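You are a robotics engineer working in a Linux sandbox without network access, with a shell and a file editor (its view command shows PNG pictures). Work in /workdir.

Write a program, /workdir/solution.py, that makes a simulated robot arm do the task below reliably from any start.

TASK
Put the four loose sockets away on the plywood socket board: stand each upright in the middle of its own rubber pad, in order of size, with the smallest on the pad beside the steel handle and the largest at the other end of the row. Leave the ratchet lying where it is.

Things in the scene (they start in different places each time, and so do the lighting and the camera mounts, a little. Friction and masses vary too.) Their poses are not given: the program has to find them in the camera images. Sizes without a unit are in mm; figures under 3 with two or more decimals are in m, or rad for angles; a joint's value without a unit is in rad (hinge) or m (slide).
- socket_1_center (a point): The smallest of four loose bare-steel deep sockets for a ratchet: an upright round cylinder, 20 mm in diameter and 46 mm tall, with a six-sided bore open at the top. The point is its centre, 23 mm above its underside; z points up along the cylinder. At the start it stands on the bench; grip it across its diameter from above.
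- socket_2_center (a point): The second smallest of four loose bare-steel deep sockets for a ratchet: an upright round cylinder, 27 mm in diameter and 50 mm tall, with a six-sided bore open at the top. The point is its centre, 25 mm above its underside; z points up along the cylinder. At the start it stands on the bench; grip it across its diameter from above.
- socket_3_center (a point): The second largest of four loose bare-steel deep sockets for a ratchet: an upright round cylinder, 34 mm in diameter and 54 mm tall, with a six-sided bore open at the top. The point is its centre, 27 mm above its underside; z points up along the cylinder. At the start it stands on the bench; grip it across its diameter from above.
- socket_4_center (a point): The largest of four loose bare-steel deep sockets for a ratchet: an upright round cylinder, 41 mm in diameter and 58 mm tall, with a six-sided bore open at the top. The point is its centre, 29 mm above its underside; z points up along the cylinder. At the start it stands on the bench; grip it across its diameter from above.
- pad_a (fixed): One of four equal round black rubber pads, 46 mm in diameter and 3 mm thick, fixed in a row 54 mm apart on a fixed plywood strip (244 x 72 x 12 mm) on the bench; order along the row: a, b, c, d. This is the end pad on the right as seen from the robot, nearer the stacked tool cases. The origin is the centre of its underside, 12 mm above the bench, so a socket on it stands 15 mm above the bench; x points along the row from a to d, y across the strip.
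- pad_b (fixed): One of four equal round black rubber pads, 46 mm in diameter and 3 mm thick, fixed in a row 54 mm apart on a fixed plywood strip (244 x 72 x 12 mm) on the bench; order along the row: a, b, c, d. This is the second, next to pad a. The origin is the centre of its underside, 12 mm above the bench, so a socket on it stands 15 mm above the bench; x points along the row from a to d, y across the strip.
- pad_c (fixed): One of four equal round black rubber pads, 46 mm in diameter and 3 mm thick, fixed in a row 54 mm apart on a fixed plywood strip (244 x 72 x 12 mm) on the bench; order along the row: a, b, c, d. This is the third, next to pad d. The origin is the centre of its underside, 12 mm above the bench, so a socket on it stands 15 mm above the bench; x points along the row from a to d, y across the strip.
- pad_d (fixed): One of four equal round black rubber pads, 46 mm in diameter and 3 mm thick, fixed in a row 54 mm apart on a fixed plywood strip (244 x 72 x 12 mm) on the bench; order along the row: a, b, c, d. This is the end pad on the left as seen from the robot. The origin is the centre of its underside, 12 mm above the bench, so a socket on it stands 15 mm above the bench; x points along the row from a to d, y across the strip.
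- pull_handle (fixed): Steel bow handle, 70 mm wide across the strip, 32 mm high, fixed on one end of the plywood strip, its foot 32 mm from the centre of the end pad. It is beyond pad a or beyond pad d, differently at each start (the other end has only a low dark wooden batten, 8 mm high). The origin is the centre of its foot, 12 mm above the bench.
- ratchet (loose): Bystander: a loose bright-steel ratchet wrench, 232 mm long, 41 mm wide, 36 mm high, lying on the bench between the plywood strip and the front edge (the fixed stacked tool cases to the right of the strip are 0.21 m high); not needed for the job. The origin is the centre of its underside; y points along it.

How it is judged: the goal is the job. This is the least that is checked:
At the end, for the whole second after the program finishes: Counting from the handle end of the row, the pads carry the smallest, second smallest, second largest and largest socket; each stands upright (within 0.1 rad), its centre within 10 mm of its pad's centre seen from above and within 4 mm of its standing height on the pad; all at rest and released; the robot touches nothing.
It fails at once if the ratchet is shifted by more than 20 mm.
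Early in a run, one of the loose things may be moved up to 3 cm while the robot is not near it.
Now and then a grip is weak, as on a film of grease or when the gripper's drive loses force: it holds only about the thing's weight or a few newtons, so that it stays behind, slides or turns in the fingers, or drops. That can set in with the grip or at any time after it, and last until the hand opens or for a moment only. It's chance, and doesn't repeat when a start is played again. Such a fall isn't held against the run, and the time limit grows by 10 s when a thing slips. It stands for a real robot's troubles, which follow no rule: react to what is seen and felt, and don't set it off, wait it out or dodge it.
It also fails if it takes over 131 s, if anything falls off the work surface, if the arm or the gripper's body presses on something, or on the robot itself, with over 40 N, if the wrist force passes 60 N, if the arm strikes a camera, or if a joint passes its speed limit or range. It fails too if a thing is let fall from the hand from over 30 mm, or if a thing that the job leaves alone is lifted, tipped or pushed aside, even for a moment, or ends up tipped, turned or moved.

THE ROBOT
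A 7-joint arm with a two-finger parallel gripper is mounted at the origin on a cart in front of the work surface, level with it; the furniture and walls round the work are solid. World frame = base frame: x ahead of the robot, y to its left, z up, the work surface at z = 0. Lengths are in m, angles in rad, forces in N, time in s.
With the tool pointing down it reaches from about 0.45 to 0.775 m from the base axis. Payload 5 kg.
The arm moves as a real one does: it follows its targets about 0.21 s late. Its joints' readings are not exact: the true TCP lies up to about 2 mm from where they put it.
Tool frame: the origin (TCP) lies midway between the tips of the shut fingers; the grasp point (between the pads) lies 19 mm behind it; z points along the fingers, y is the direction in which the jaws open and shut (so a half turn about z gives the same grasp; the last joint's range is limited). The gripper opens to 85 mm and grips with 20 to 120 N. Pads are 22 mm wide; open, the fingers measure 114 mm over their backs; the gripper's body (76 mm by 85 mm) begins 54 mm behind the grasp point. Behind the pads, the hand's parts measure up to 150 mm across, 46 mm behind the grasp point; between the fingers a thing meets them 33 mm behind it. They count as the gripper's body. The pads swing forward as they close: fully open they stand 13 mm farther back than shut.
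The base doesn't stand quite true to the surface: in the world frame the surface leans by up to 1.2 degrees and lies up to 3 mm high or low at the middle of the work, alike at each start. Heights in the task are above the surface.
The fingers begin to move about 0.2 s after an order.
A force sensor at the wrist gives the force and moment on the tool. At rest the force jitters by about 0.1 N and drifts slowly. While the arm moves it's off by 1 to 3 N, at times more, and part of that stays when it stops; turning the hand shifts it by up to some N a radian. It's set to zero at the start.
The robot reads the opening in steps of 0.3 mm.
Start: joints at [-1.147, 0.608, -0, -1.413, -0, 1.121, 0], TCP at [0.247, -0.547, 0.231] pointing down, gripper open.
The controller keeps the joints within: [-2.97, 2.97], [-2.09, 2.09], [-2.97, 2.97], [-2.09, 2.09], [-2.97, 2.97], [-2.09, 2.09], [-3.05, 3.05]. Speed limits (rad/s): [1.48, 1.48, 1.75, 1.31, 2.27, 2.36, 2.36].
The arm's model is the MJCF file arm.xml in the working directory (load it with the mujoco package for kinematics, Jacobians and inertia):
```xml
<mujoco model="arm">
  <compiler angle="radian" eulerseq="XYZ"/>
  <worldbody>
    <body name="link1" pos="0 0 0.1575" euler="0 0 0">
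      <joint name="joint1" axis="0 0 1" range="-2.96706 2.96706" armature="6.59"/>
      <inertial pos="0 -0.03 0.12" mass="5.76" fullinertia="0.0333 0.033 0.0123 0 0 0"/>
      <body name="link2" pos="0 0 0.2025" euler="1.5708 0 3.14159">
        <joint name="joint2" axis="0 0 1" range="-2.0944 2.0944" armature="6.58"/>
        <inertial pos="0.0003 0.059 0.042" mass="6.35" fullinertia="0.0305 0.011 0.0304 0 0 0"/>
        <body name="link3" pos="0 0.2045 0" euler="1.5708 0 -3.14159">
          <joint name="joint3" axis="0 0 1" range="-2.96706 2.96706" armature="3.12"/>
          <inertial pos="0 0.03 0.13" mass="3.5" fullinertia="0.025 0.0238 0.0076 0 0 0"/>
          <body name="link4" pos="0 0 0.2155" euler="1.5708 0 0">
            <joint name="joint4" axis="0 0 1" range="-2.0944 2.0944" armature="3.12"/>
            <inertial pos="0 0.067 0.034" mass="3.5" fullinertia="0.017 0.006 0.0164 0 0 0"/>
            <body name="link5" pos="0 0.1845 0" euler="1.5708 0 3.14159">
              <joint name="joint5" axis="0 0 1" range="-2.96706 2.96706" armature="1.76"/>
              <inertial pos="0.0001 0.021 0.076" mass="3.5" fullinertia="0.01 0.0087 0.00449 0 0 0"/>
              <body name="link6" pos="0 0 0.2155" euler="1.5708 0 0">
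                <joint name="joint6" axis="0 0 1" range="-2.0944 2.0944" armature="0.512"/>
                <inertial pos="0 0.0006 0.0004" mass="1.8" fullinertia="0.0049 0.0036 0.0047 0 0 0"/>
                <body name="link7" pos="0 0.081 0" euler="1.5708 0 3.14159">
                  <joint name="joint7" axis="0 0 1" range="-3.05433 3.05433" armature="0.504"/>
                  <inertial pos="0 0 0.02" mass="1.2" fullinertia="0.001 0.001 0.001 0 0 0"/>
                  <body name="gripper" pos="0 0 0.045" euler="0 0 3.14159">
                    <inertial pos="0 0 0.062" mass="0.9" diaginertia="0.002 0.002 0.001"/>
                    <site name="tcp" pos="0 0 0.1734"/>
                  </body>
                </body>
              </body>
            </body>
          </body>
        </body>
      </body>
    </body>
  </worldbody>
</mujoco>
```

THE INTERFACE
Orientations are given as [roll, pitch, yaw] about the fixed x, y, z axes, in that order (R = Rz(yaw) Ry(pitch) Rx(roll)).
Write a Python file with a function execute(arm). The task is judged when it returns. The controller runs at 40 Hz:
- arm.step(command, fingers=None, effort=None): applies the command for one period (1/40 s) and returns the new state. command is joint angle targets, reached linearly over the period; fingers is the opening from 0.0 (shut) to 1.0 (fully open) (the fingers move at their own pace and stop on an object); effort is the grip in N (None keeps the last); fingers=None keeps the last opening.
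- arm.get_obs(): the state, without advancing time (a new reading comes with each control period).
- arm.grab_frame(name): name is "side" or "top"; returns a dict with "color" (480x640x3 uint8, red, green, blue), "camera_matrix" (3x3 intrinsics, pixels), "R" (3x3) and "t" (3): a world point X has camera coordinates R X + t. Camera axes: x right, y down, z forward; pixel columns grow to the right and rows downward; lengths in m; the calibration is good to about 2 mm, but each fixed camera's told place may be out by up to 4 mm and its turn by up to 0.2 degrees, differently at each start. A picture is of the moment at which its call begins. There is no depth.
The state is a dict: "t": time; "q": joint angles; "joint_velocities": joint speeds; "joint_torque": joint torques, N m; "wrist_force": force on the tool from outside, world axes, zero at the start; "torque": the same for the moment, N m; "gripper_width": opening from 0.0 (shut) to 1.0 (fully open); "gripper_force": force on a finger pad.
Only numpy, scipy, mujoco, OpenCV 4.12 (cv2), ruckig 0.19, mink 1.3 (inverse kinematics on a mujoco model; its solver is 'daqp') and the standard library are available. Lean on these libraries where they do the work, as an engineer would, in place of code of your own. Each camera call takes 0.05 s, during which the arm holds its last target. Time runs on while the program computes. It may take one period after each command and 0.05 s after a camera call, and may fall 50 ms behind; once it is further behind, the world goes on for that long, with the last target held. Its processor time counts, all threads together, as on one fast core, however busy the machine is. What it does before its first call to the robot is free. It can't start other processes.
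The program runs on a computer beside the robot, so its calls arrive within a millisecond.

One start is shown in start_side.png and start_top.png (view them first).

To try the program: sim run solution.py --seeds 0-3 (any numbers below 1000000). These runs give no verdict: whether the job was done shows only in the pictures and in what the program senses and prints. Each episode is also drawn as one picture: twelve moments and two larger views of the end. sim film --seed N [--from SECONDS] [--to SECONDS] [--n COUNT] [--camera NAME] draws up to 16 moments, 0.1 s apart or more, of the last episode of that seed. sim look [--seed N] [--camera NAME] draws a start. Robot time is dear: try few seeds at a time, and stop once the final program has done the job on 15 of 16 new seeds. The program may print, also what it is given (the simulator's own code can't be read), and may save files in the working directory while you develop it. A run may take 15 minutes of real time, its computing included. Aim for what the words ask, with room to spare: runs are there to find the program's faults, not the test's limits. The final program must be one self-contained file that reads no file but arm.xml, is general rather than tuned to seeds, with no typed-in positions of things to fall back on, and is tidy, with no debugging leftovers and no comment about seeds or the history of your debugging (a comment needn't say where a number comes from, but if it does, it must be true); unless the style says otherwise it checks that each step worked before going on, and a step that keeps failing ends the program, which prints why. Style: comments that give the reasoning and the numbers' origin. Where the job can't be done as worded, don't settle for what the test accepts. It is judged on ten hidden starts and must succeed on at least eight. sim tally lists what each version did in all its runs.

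```bash
cd /workdir; ls -la; sim --help; nproc
```

View /workdir/start_side.png

View /workdir/start_top.png

```text
total 880
drwxr-xr-x  3 agent agent   4096 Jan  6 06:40 .
drwxr-xr-x 23 root  root    4096 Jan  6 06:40 ..
-rw-r--r--  1 agent agent   2247 Jan  1  1970 arm.xml
drwxr-xr-x  2 agent agent   4096 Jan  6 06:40 pics
-rw-r--r--  1 agent agent 427548 Jan  1  1970 start_side.png
-rw-r--r--  1 agent agent 451705 Jan  1  1970 start_top.png
usage: sim [-h] {run,look,film,tally} ...

positional arguments:
  {run,look,film,tally}

options:
  -h, --help            show this help message and exit
4
```

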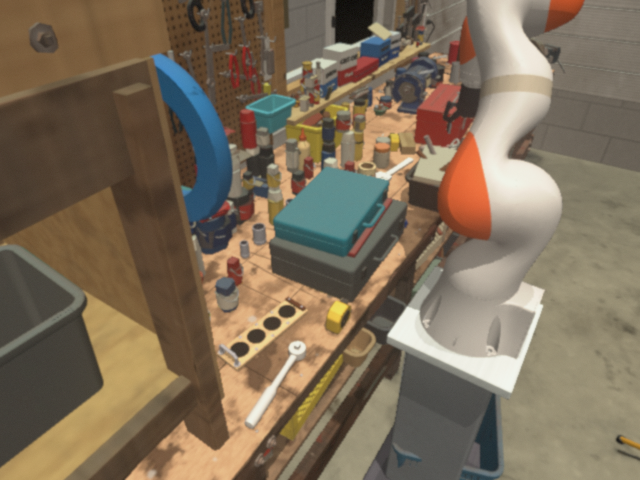

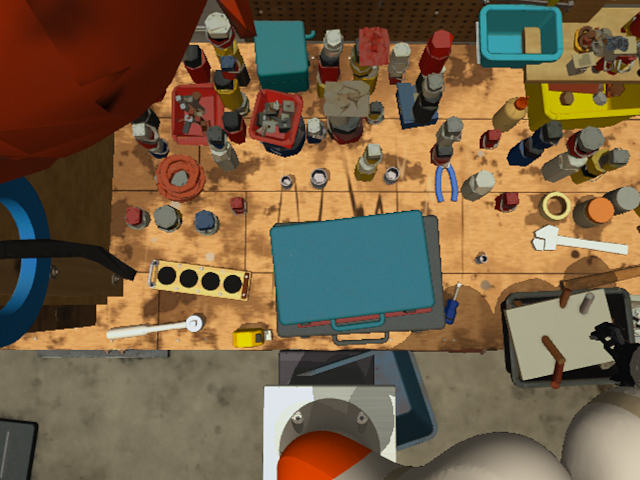

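```bash
cd /workdir; for c in run look film tally; do sim $c --help; done; ls pics; cat > grab.py <<'E'
import numpy as np, pickle, time, os
def execute(arm):
    o=arm.get_obs(); print(o)
    d={n:[arm.grab_frame(n) for _ in range(3)] for n in ('top','side')}
    for n in d: print(n,{k:v for k,v in d[n][0].items() if k!='color'}, -np.array(d[n][0]['R']).T@d[n][0]['t'])
    os.makedirs('data',exist_ok=True)
    pickle.dump(d,open('data/g_%d.pkl'%time.time_ns(),'wb'))
E
time sim run grab.py --seeds 0-1; ls pics data
```

```text
usage: sim run [-h] [--seeds SEEDS] [--film] program

positional arguments:
  program

options:
  -h, --help     show this help message and exit
  --seeds SEEDS
  --film
usage: sim look [-h] [--seed SEED] [--camera CAMERA]

options:
  -h, --help       show this help message and exit
  --seed SEED
  --camera CAMERA
usage: sim film [-h] [--seed SEED] [--from START] [--to STOP] [--n N]
                [--camera CAMERA]

options:
  -h, --help       show this help message and exit
  --seed SEED
  --from START
  --to STOP
  --n N
  --camera CAMERA
usage: sim tally [-h] [program]

positional arguments:
  program

options:
  -h, --help  show this help message and exit
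seed 0: ran (1.6 s)
  peaks (forces smoothed over 0.04 s; joint_speed as a share of its limit): {'wrist_N': 0.02, 'joint_speed': 0.0}
  printed:
    {'t': 0.0, 'q': array([-1.14701938e+00,  6.07789321e-01,  3.72631600e-05, -1.41319216e+00,
           -1.80209625e-08,  1.12054990e+00,  3.66271321e-05]), 'joint_velocities': array([-0.00076696, -0.0002541 , -0.00027958, -0.00056845,  0.00025719,
            0.00049416,  0.00035957]), 'joint_torque': array([ 5.94344718e-01, -5.81411360e+01, -1.35458088e-01,  2.39415421e+01,
           -6.08024355e-01, -2.04280438e-03,  9.18955277e-03]), 'wrist_force': array([0., 0., 0.]), 'torque': array([-0.00166265, -0.00107546, -0.00250089]), 'gripper_force': 0.0, 'gripper_width': 0.9984074941451989}
    top {'camera_matrix': array([[550.45254541,   0.        , 323.95886761],
           [  0.        , 550.45254541, 242.21815674],
           [  0.        ,   0.        ,   1.        ]]), 'R': array([[ 0.0041147 , -0.99998853,  0.00245169],
           [-0.99630501, -0.00430985, -0.08577737],
           [ 0.08578696, -0.00208968, -0.99631131]]), 't': array([0.03434387, 0.49269325, 1.32274995])} [0.37725675 0.03923104 1.36004847]
    side {'camera_matrix': array([[457.30667032,   0.        , 314.21161643],
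           [  0.        , 457.30667032, 240.24868429],
           [  0.        ,   0.        ,   1.        ]]), 'R': array([[-0.82388547, -0.56674296, -0.00389239],
           [-0.33733647,  0.49588839, -0.80018673],
           [ 0.45543039, -0.65794918, -0.59973831]]), 't': array([0.39233658, 0.19676044, 1.15159829])} [-0.13485797  0.88247593  0.84962983]
seed 1: ran (1.6 s)
  peaks (forces smoothed over 0.04 s; joint_speed as a share of its limit): {'wrist_N': 0.02, 'joint_speed': 0.0}
  printed:
    {'t': 0.0, 'q': array([-1.14699582e+00,  6.07810912e-01,  4.40729605e-06, -1.41321561e+00,
            6.63725794e-06,  1.12061221e+00, -9.94000801e-06]), 'joint_velocities': array([-6.63821087e-04,  7.83927356e-06,  1.06608440e-03,  4.17206018e-05,
            3.45722328e-04, -4.12161963e-05,  5.61645269e-04]), 'joint_torque': array([ 5.95677614e-01, -5.81312180e+01, -1.30690140e-01,  2.39533484e+01,
           -5.99189518e-01,  1.76640612e-03,  9.03426342e-03]), 'wrist_force': array([0., 0., 0.]), 'torque': array([ 0.0024679 , -0.00564645,  0.00167056]), 'gripper_force': 0.0, 'gripper_width': 0.9984074941451989}
    top {'camera_matrix': array([[550.45254541,   0.        , 323.95886761],
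           [  0.        , 550.45254541, 242.21815674],
           [  0.        ,   0.        ,   1.        ]]), 'R': array([[-0.01926975, -0.99978771,  0.00729474],
           [-0.99794864,  0.01878776, -0.06120073],
           [ 0.06105068, -0.0084591 , -0.99809882]]), 't': array([0.02519029, 0.46123152, 1.33162236])} [0.37947432 0.02778377 1.35713466]
    side {'camera_matrix': array([[457.30667032,   0.        , 314.21161643],
           [  0.        , 457.30667032, 240.24868429],
           [  0.        ,   0.        ,   1.        ]]), 'R': array([[-0.83354291, -0.55244733,  0.00285892],
           [-0.34210113,  0.51209141, -0.78786369],
           [ 0.43378916, -0.65769623, -0.61584302]]), 't': array([0.39031775, 0.19269662, 1.17187405])} [-0.11707794  0.88768886  0.87239323]
2 run
data:
g_1799217641702294067.pkl
g_1799217641810620787.pkl

pics:

real	0m14.121s
user	0m0.024s
sys	0m0.008s
```

```bash
cd /workdir; sim look --seed 2; sim look --seed 2 --camera top;  sim look --seed 2 --camera xx; ls -la pics; sim tally; python -c "
import pickle,glob,cv2,numpy as np
for i,f in enumerate(sorted(glob.glob('data/g_*'))):
    d=pickle.load(open(f,'rb'))
    print(np.std(d['top'][0]['color'].astype(float)-d['top'][1]['color']))
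    cv2.imwrite(f'pics/t{i}.png',cv2.resize(d['top'][0]['color'][90:370,80:600,::-1],None,fx=3,fy=3,interpolation=cv2.INTER_CUBIC))
    cv2.imwrite(f'pics/s{i}.png',cv2.resize(d['side'][0]['color'][80:440,150:510,::-1],None,fx=3,fy=3,interpolation=cv2.INTER_CUBIC))
"
```

View /workdir/pics/t0.png

View /workdir/pics/t1.png

View /workdir/pics/s1.png

```text
picture: /workdir/pics/look_1.png
picture: /workdir/pics/look_2.png
total 884
drwxr-xr-x 2 agent agent   4096 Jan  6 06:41 .
drwxr-xr-x 4 agent agent   4096 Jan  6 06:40 ..
-rw-r--r-- 1 agent agent 437985 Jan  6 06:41 look_1.png
-rw-r--r-- 1 agent agent 455619 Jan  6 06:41 look_2.png
version 1, grab.py: 2 runs, on seeds 0-1; peak wrist force 0 N, highest fall 0 mm, largest shift of a thing to be left alone 0 mm
The program as it stands hasn't run.
1.1533051834456411
1.174156075632311
refused: cameras: side, top
```

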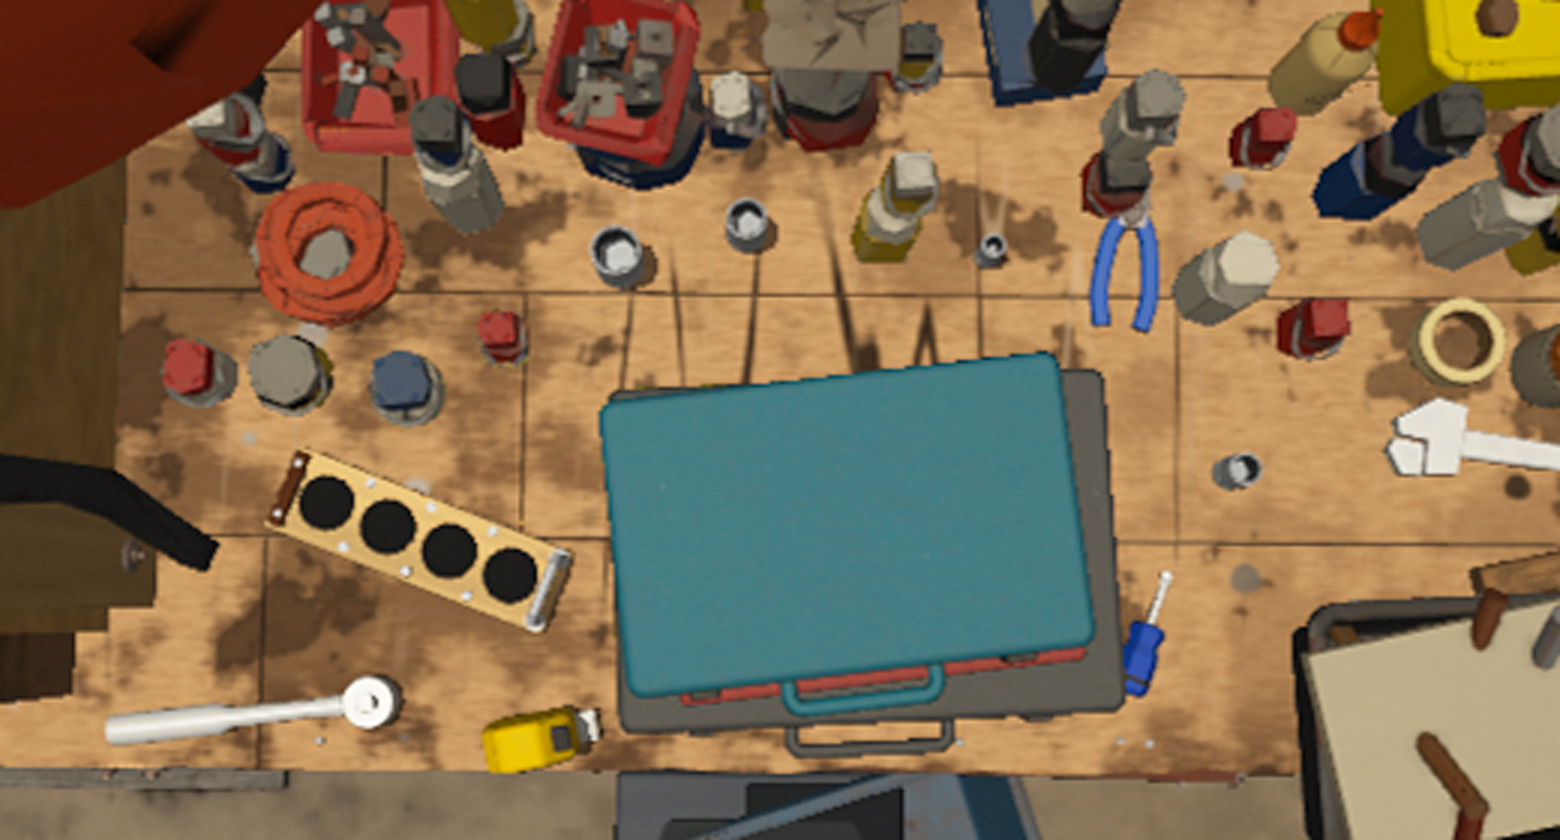

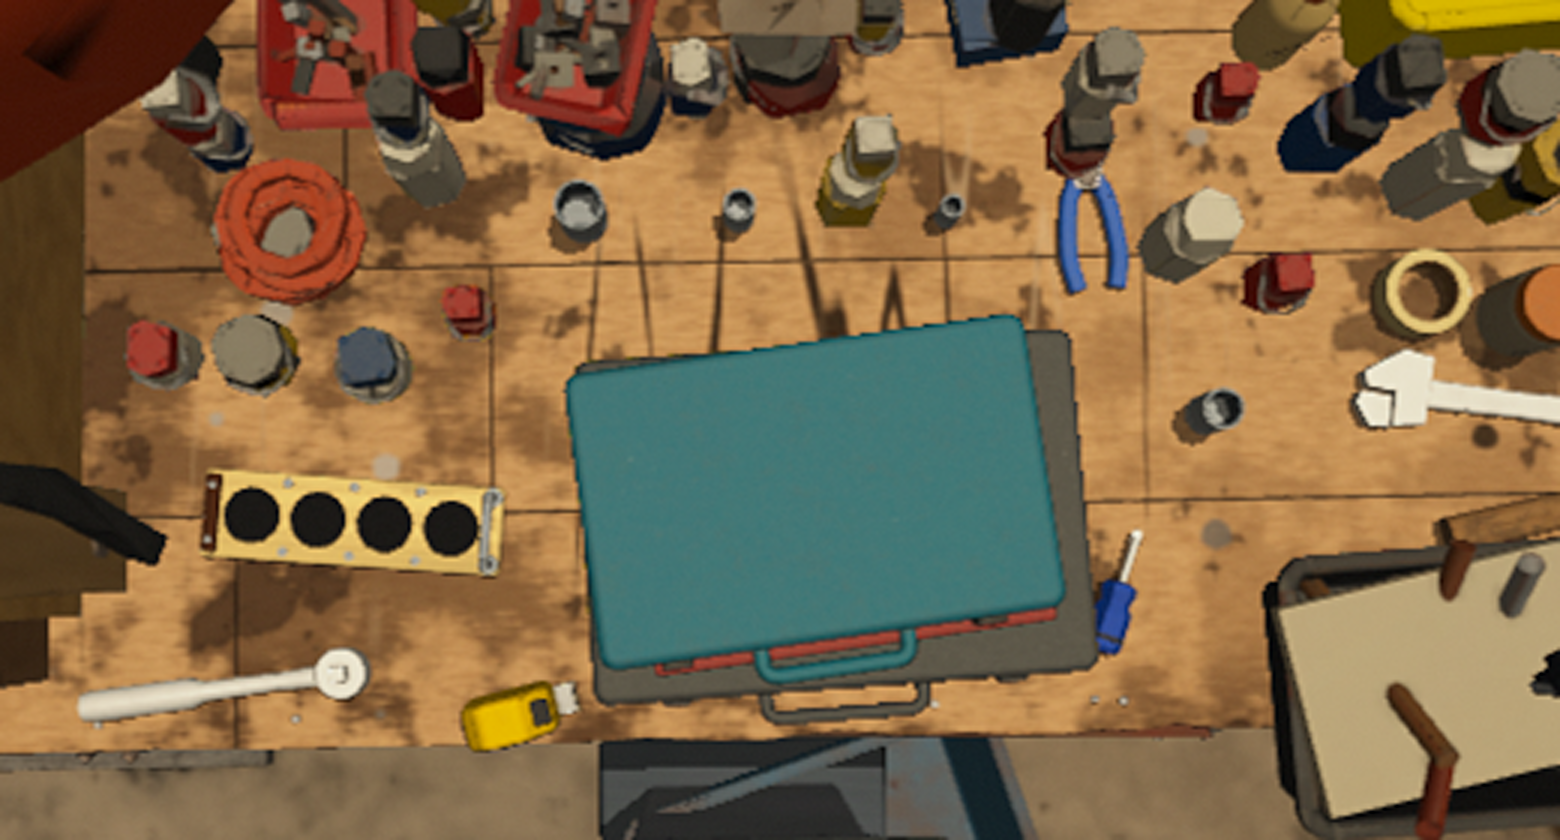

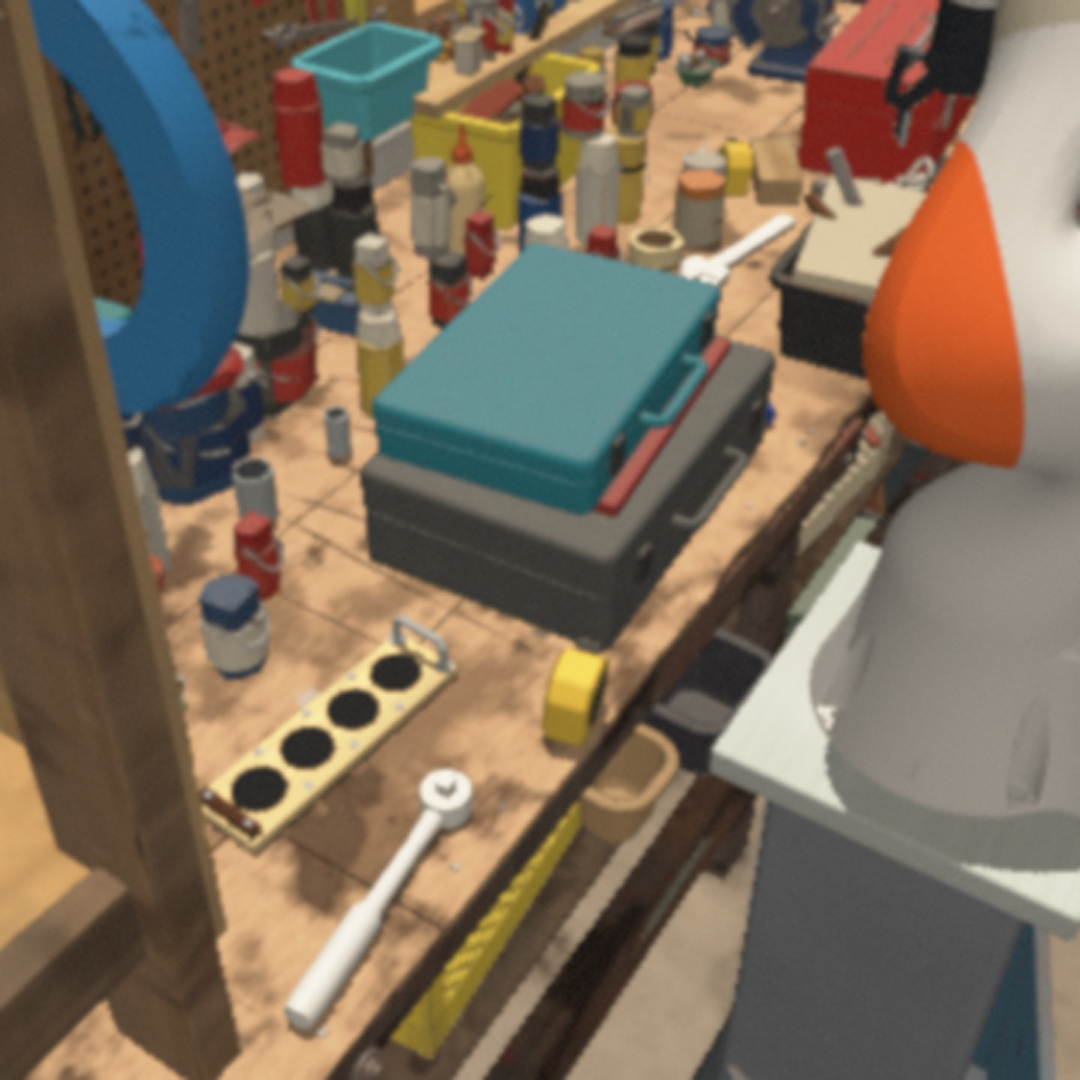

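```bash
cd /workdir; cat > grab.py <<'E'
import numpy as np, pickle, time, os
def execute(arm):
    d={n:[arm.grab_frame(n) for _ in range(k)] for n,k in (('top',2),('side',1))}
    f='data/g_%d.pkl'%time.time_ns(); print(f)
    pickle.dump(d,open(f,'wb'))
E
time sim run grab.py --seeds 2-31 | grep -E "seed|data" | paste - - ; cat > ortho.py <<'E'
import pickle,glob,cv2,numpy as np
def ortho(f,z,x0,x1,y0,y1,res):
    xs=np.arange(x1,x0,-res); ys=np.arange(y1,y0,-res)
    Y,X=np.meshgrid(ys,xs); P=np.stack([X,Y,np.full_like(X,z)],-1)
    c=(P@f['R'].T+f['t'])@f['camera_matrix'].T
    return cv2.remap(f['color'],(c[...,0]/c[...,2]).astype('f4'),(c[...,1]/c[...,2]).astype('f4'),cv2.INTER_CUBIC)
D=[pickle.load(open(f,'rb')) for f in sorted(glob.glob('data/g_*'))]
if __name__=='__main__':
    O=np.array([ortho(d['top'][0],0.0,0.1,0.95,-0.65,0.7,0.001) for d in D])
    for nm,im in (('mean',O.mean(0)),('min',O.min(0))):
        im=np.ascontiguousarray(im.astype('u1')[...,::-1])
        for x in np.arange(.2,.95,.1):
            r=int((.95-x)*1000); cv2.line(im,(0,r),(1350,r),(0,255,0),1); cv2.putText(im,'%.1f'%x,(0,r),0,.5,(255,255,255))
        for y in np.arange(-.6,.7,.1):
            r=int((.7-y)*1000); cv2.line(im,(r,0),(r,850),(0,255,0),1); cv2.putText(im,'%.1f'%y,(r,840),0,.5,(255,255,255))
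        cv2.imwrite(f'pics/{nm}.png',im)
    T=[ortho(d['top'][0],0.0,0.25,0.8,-0.45,0.55,0.002) for d in D]
    cv2.imwrite('pics/all.png',np.vstack([np.hstack(T[i:i+4]) for i in range(0,16,4)])[...,::-1])
E
python ortho.py
```

View /workdir/pics/min.png

View /workdir/pics/all.png

```text
seed 2: ran (1.45 s)	    data/g_1799217688739869051.pkl
seed 3: ran (1.45 s)	    data/g_1799217692283506724.pkl
seed 4: ran (1.45 s)	    data/g_1799217692282634102.pkl
seed 5: ran (1.45 s)	    data/g_1799217692907437143.pkl
seed 6: ran (1.45 s)	    data/g_1799217698690499379.pkl
seed 7: ran (1.45 s)	    data/g_1799217701959102502.pkl
seed 8: ran (1.45 s)	    data/g_1799217702068358124.pkl
seed 9: ran (1.45 s)	    data/g_1799217702067385718.pkl
seed 10: ran (1.45 s)	    data/g_1799217708803173177.pkl
seed 11: ran (1.45 s)	    data/g_1799217711368580643.pkl
seed 12: ran (1.45 s)	    data/g_1799217710755544710.pkl
seed 13: ran (1.45 s)	    data/g_1799217712477059978.pkl
seed 14: ran (1.45 s)	    data/g_1799217717420202721.pkl
seed 15: ran (1.45 s)	    data/g_1799217721676381925.pkl
seed 16: ran (1.45 s)	    data/g_1799217722314479764.pkl
seed 17: ran (1.45 s)	    data/g_1799217721892661077.pkl
seed 18: ran (1.45 s)	    data/g_1799217727520529265.pkl
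seed 19: ran (1.45 s)	    data/g_1799217731671344540.pkl
seed 20: ran (1.45 s)	    data/g_1799217732626849668.pkl
seed 21: ran (1.45 s)	    data/g_1799217732648867208.pkl
seed 22: ran (1.45 s)	    data/g_1799217739551263898.pkl
seed 23: ran (1.45 s)	    data/g_1799217742728192496.pkl
seed 24: ran (1.45 s)	    data/g_1799217744340182958.pkl
seed 25: ran (1.45 s)	    data/g_1799217744764148219.pkl
seed 26: ran (1.45 s)	    data/g_1799217750497511611.pkl
seed 27: ran (1.45 s)	    data/g_1799217753362102721.pkl
seed 28: ran (1.45 s)	    data/g_1799217754617325347.pkl
seed 29: ran (1.45 s)	    data/g_1799217755574659216.pkl
seed 30: ran (1.45 s)	    data/g_1799217758787049112.pkl
seed 31: ran (1.45 s)	    data/g_1799217760722578662.pkl

real	1m18.855s
user	0m0.044s
sys	0m0.007s
```

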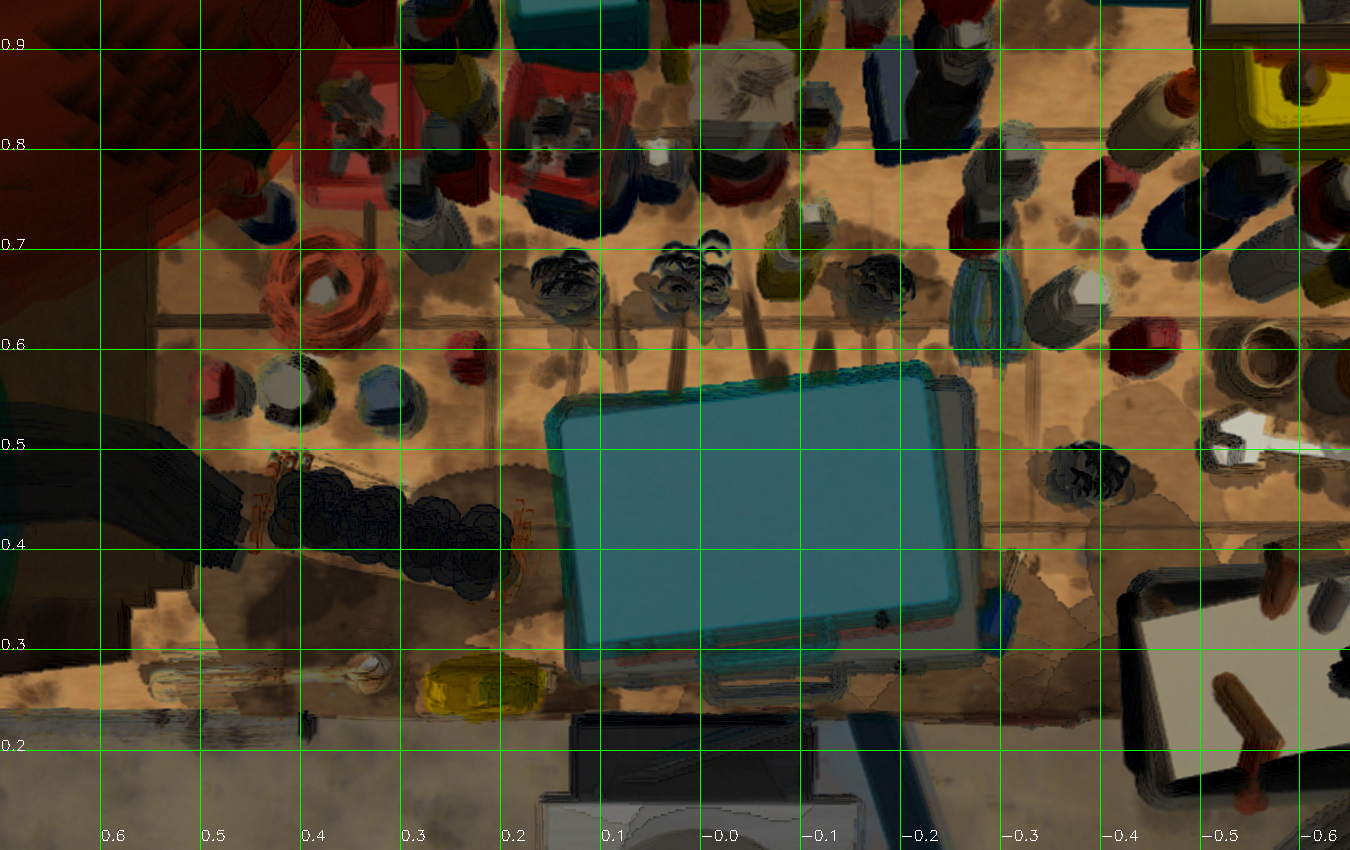

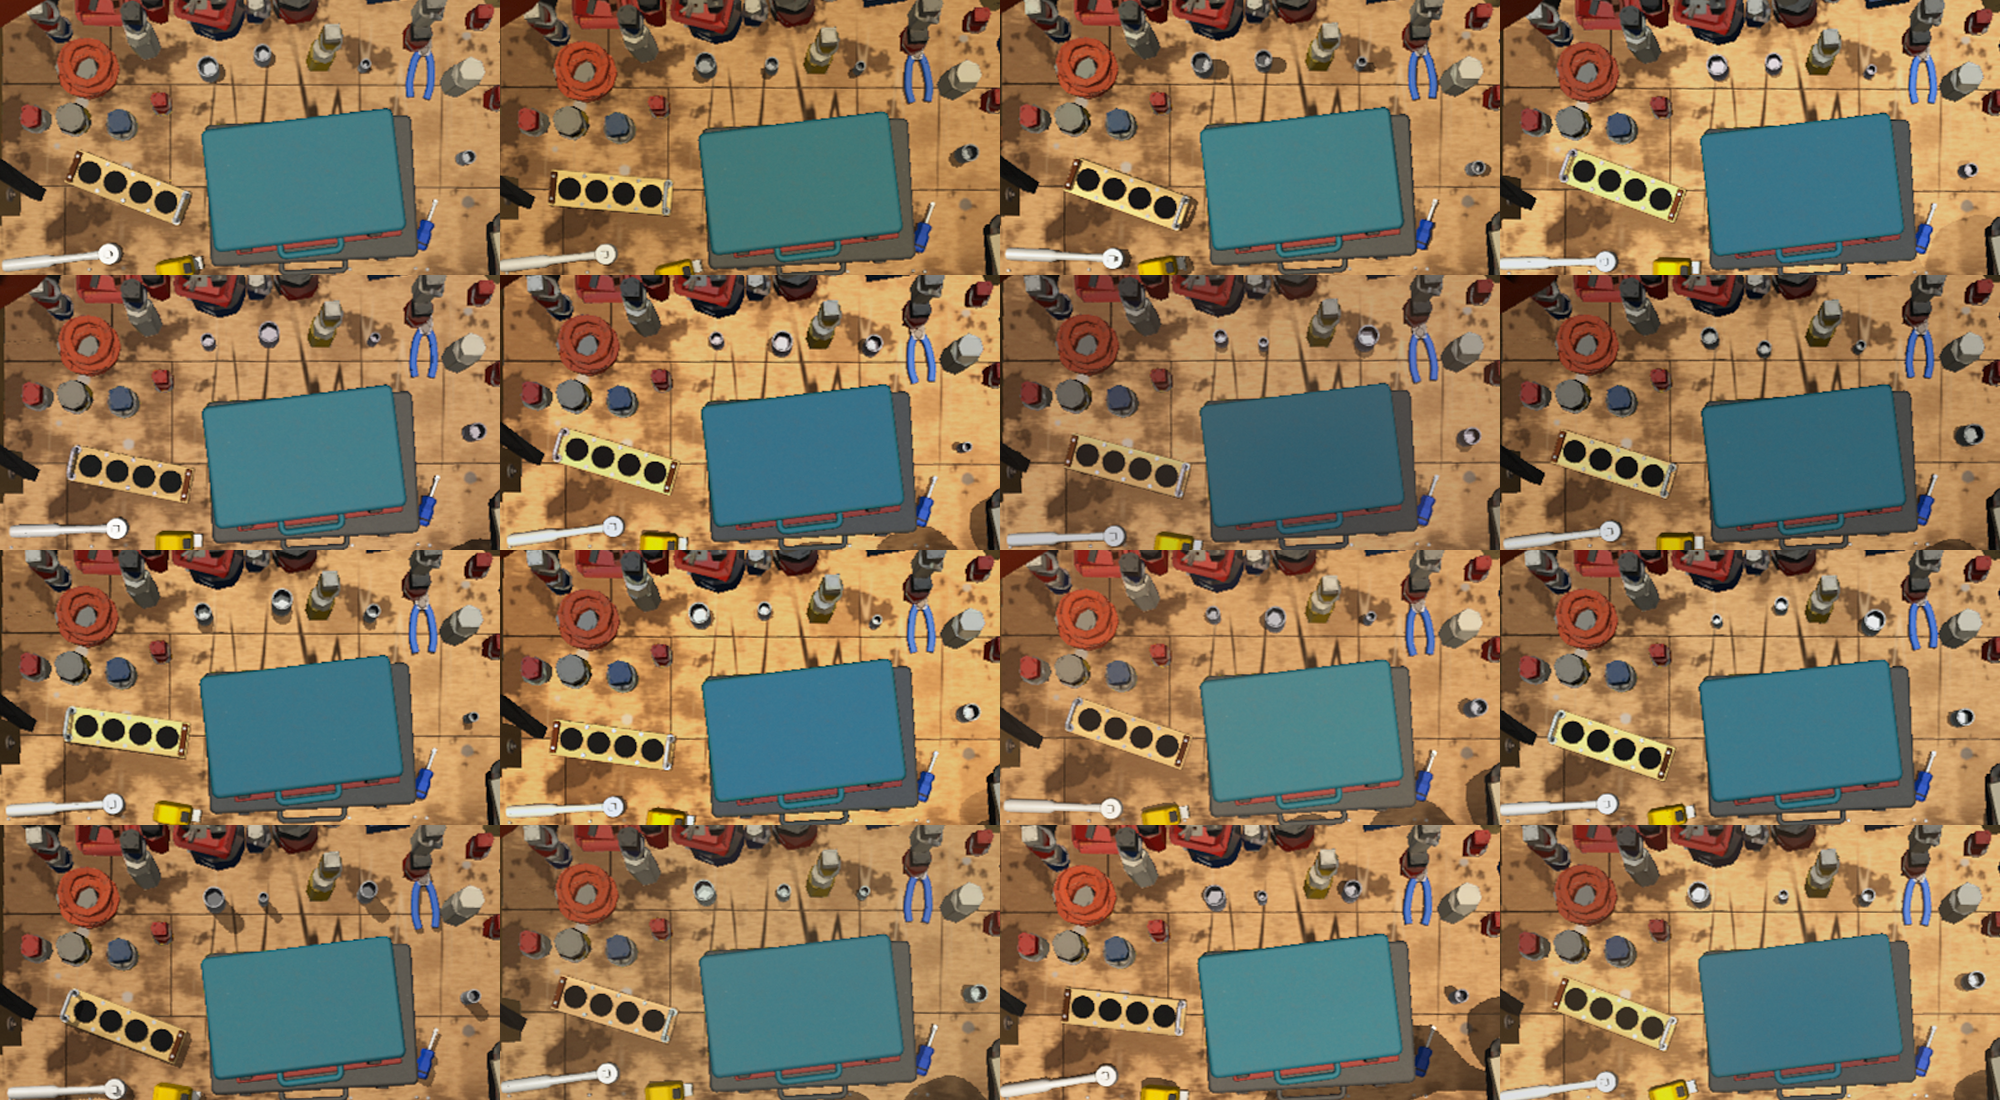

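```bash
cd /workdir; python -c "
from ortho import *
d=D[5]
cv2.imwrite('pics/a.png',cv2.resize(d['side'][0]['color'][0:480,0:400,::-1],None,fx=3,fy=3,interpolation=cv2.INTER_CUBIC))
im=d['top'][0]['color'][0:400,0:400,::-1]
cv2.imwrite('pics/b.png',cv2.resize((255*(im/255.)**.6).astype('u1'),None,fx=3,fy=3,interpolation=cv2.INTER_CUBIC))
for d in D: print(*[np.round(-f['R'].T@f['t'],3) for f in (d['top'][0],d['side'][0])])
"; sim film --seed 5 --n 2; ls pics
```

View /workdir/pics/a.png

View /workdir/pics/b.png

```text
[0.377 0.039 1.36 ] [-0.135  0.882  0.85 ]
[0.379 0.028 1.357] [-0.117  0.888  0.872]
[0.364 0.021 1.384] [-0.113  0.881  0.867]
[0.381 0.026 1.355] [-0.128  0.89   0.873]
[0.38  0.021 1.379] [-0.135  0.878  0.864]
[0.355 0.027 1.384] [-0.105  0.878  0.857]
[0.364 0.008 1.384] [-0.131  0.876  0.872]
[0.381 0.038 1.353] [-0.133  0.862  0.843]
[0.352 0.021 1.38 ] [-0.116  0.862  0.857]
[0.354 0.034 1.374] [-0.106  0.892  0.865]
[0.368 0.024 1.387] [-0.12   0.901  0.848]
[0.361 0.019 1.387] [-0.111  0.87   0.868]
[0.357 0.025 1.354] [-0.13   0.88   0.852]
[0.379 0.012 1.362] [-0.108  0.865  0.852]
[0.355 0.021 1.354] [-0.102  0.897  0.853]
[0.357 0.011 1.353] [-0.102  0.865  0.867]
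[0.377 0.034 1.352] [-0.123  0.862  0.867]
[0.354 0.022 1.385] [-0.101  0.874  0.866]
[0.349 0.015 1.381] [-0.129  0.879  0.882]
[0.359 0.017 1.384] [-0.128  0.896  0.852]
[0.385 0.034 1.379] [-0.116  0.868  0.881]
[0.378 0.016 1.389] [-0.115  0.895  0.841]
[0.383 0.02  1.389] [-0.128  0.864  0.856]
[0.363 0.029 1.384] [-0.121  0.881  0.859]
[0.378 0.026 1.363] [-0.102  0.881  0.878]
[0.361 0.038 1.379] [-0.132  0.87   0.883]
[0.36  0.004 1.377] [-0.119  0.861  0.86 ]
[0.367 0.023 1.392] [-0.111  0.871  0.851]
[0.351 0.023 1.358] [-0.132  0.898  0.862]
[0.378 0.022 1.371] [-0.107  0.89   0.853]
[0.347 0.027 1.379] [-0.135  0.861  0.856]
[0.349 0.036 1.38 ] [-0.14   0.877  0.842]
picture: /workdir/pics/part_0_5.png
a.png
all.png
b.png
look_1.png
look_2.png
mean.png
min.png
part_0_5.png
s0.png
s1.png
t0.png
t1.png
```

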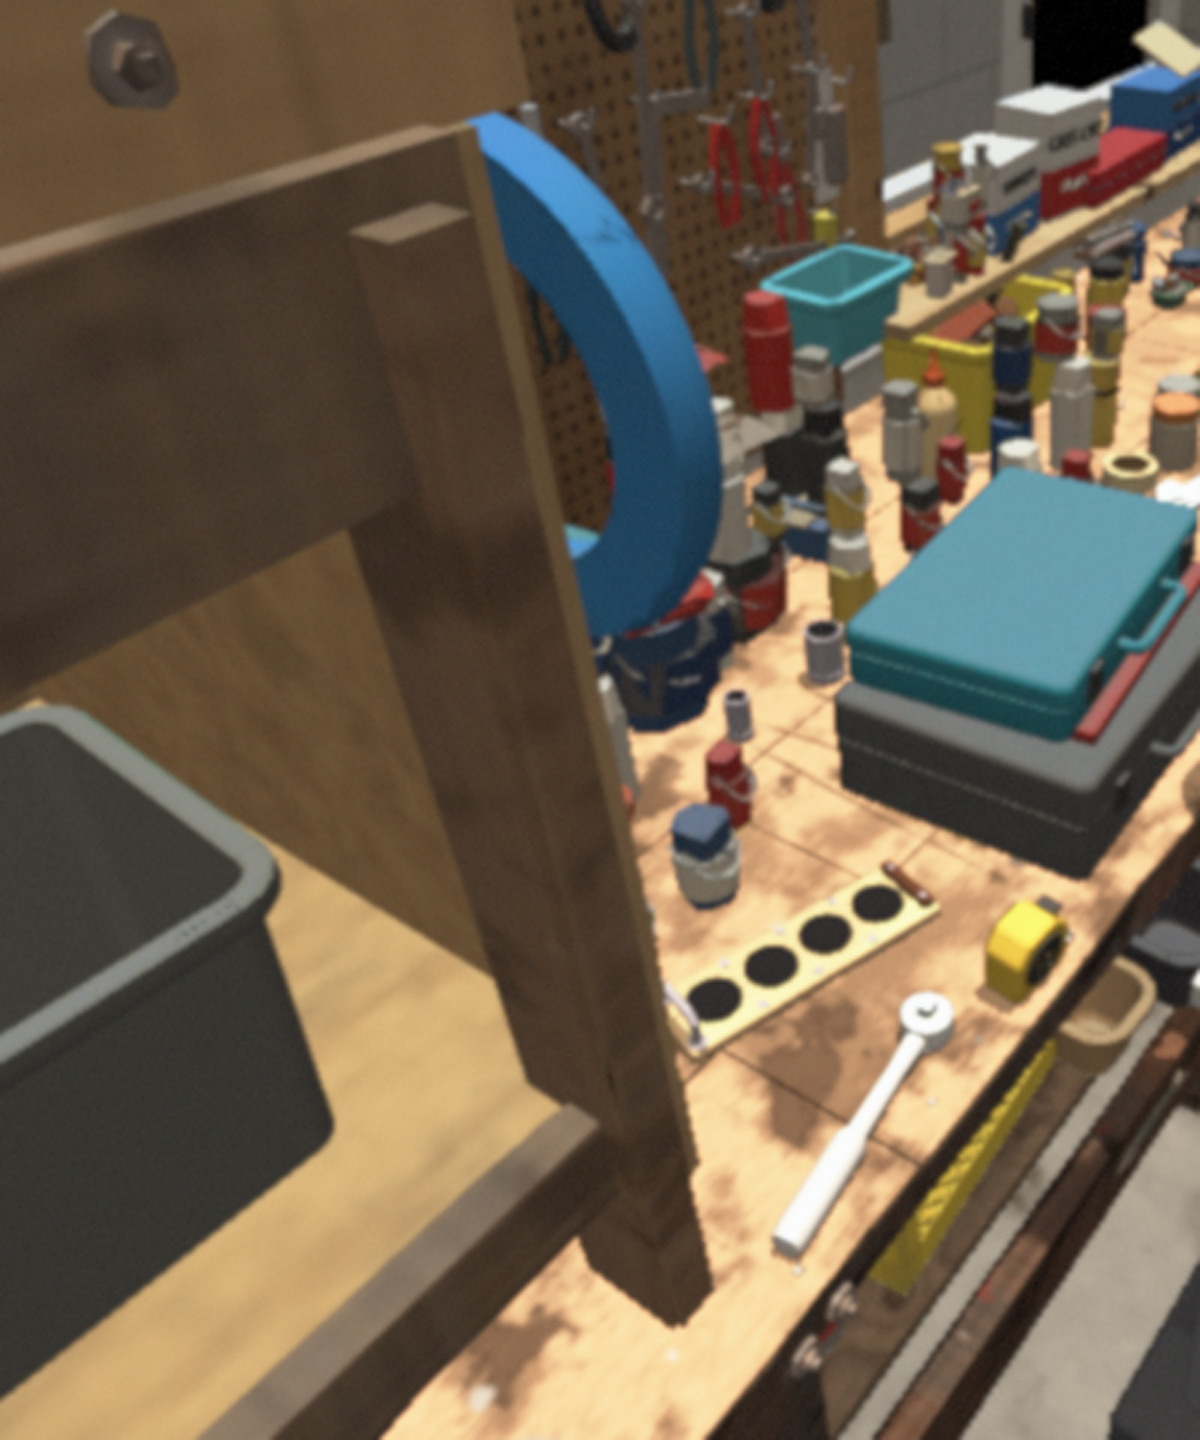

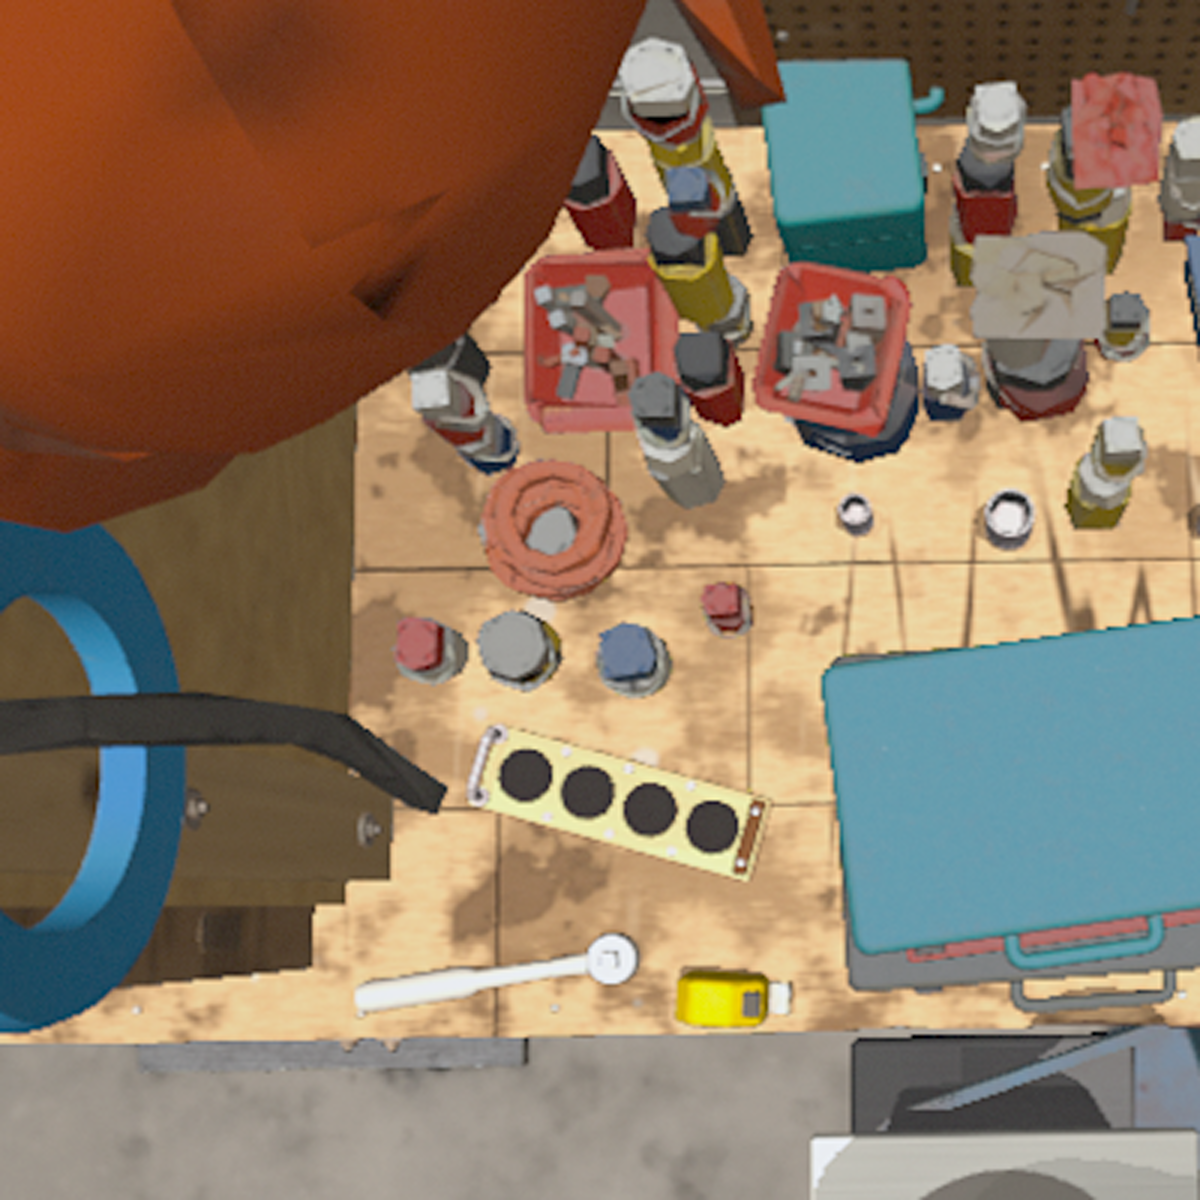

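```bash
cd /workdir; cat > tri.py <<'E'
from ortho import *
def ray(f,p):
    d=f['R'].T@np.linalg.solve(f['camera_matrix'],[p[0],p[1],1]); return -f['R'].T@f['t'],d/np.linalg.norm(d)
def tri(rs):
    A=sum(np.eye(3)-np.outer(d,d) for o,d in rs); b=sum((np.eye(3)-np.outer(d,d))@o for o,d in rs)
    X=np.linalg.solve(A,b); return X,np.mean([np.linalg.norm(np.cross(X-o,d)) for o,d in rs])
if __name__=='__main__':
  T,S=D[5]['top'][0],D[5]['side'][0]
  for n,a,b in [('yellow top',(1122,436),(843,467)),('yellow mid',(1103,478),(850,540)),('red small',(722,603),(724,750)),('bluecap',(627,650),(700,820)),('case corner FL',(828,677),(850,628)),('case corner NL',(862,948),(1070,700)),('ratchet',(612,958),(927,1010)),('pad',(713,826),(877,903)),('padd',(526,775),(714,998)),('tape',(720,998),(1025,915)),('red bin',(885,430),(710,578)),('ring',(130,800),(600,230))]:
    print(n,*[np.round(v,3) for v in tri([ray(T,(np.array(a)+.5)/3-.5),ray(S,(np.array(b)+.5)/3-.5)])])
  # parallax between starts
  G=[cv2.cvtColor(d['top'][0]['color'],cv2.COLOR_RGB2GRAY) for d in D]
  for n,a in [('hose tip',(435,797)),('red notch',(380,295)),('yellow top',(1122,436)),('ring',(40,610)),('bolt',(195,805)),('case',(828,677)),('redbin',(820,365)),('redbin corner',(765,395)),('grey',(657,397)),('white',(945,368)),('paper',(1045,285))]:
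    a=(np.array(a)//3); r=10; t=G[5][a[1]-r:a[1]+r+1,a[0]-r:a[0]+r+1]; rs=[]
    for g,d in zip(G,D):
        x0,y0=max(a[0]-55,0),max(a[1]-55,0)
        m=cv2.matchTemplate(g[y0:a[1]+55,x0:a[0]+55],t,cv2.TM_CCOEFF_NORMED); _,v,_,l=cv2.minMaxLoc(m)
        if v>.85: rs.append(ray(d['top'][0],(l[0]+x0+r,l[1]+y0+r)))
    print(n,len(rs),*[np.round(v,3) for v in tri(rs)])
E
python tri.py
```

View /workdir/pics/part_0_5.png

```text
yellow top [ 0.68  -0.091  0.199] 0.001
yellow mid [ 0.669 -0.083  0.122] 0.002
red small [0.581 0.219 0.089] 0.002
bluecap [0.544 0.295 0.082] 0.0
case corner FL [0.507 0.127 0.194] 0.001
case corner NL [0.308 0.103 0.186] 0.002
ratchet [0.299 0.318 0.026] 0.0
pad [0.406 0.238 0.013] 0.0
padd [0.451 0.393 0.014] 0.0
tape [0.269 0.225 0.067] 0.0
red bin [0.703 0.087 0.153] 0.004
ring [0.405 0.415 0.629] 0.007
hose tip 26 [0.387 0.202 0.842] 0.002
red notch 32 [0.465 0.134 1.091] 0.002
yellow top 31 [ 0.663 -0.085  0.262] 0.003
ring 13 [0.389 0.106 1.233] 0.009
bolt 14 [0.404 0.433 0.516] 0.003
case 32 [0.5   0.122 0.253] 0.003
redbin 32 [0.721 0.125 0.255] 0.003
redbin corner 32 [0.712 0.169 0.213] 0.003
grey 32 [0.686 0.231 0.296] 0.003
white 28 [0.743 0.038 0.173] 0.003
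paper 23 [ 0.746 -0.029  0.334] 0.003
```

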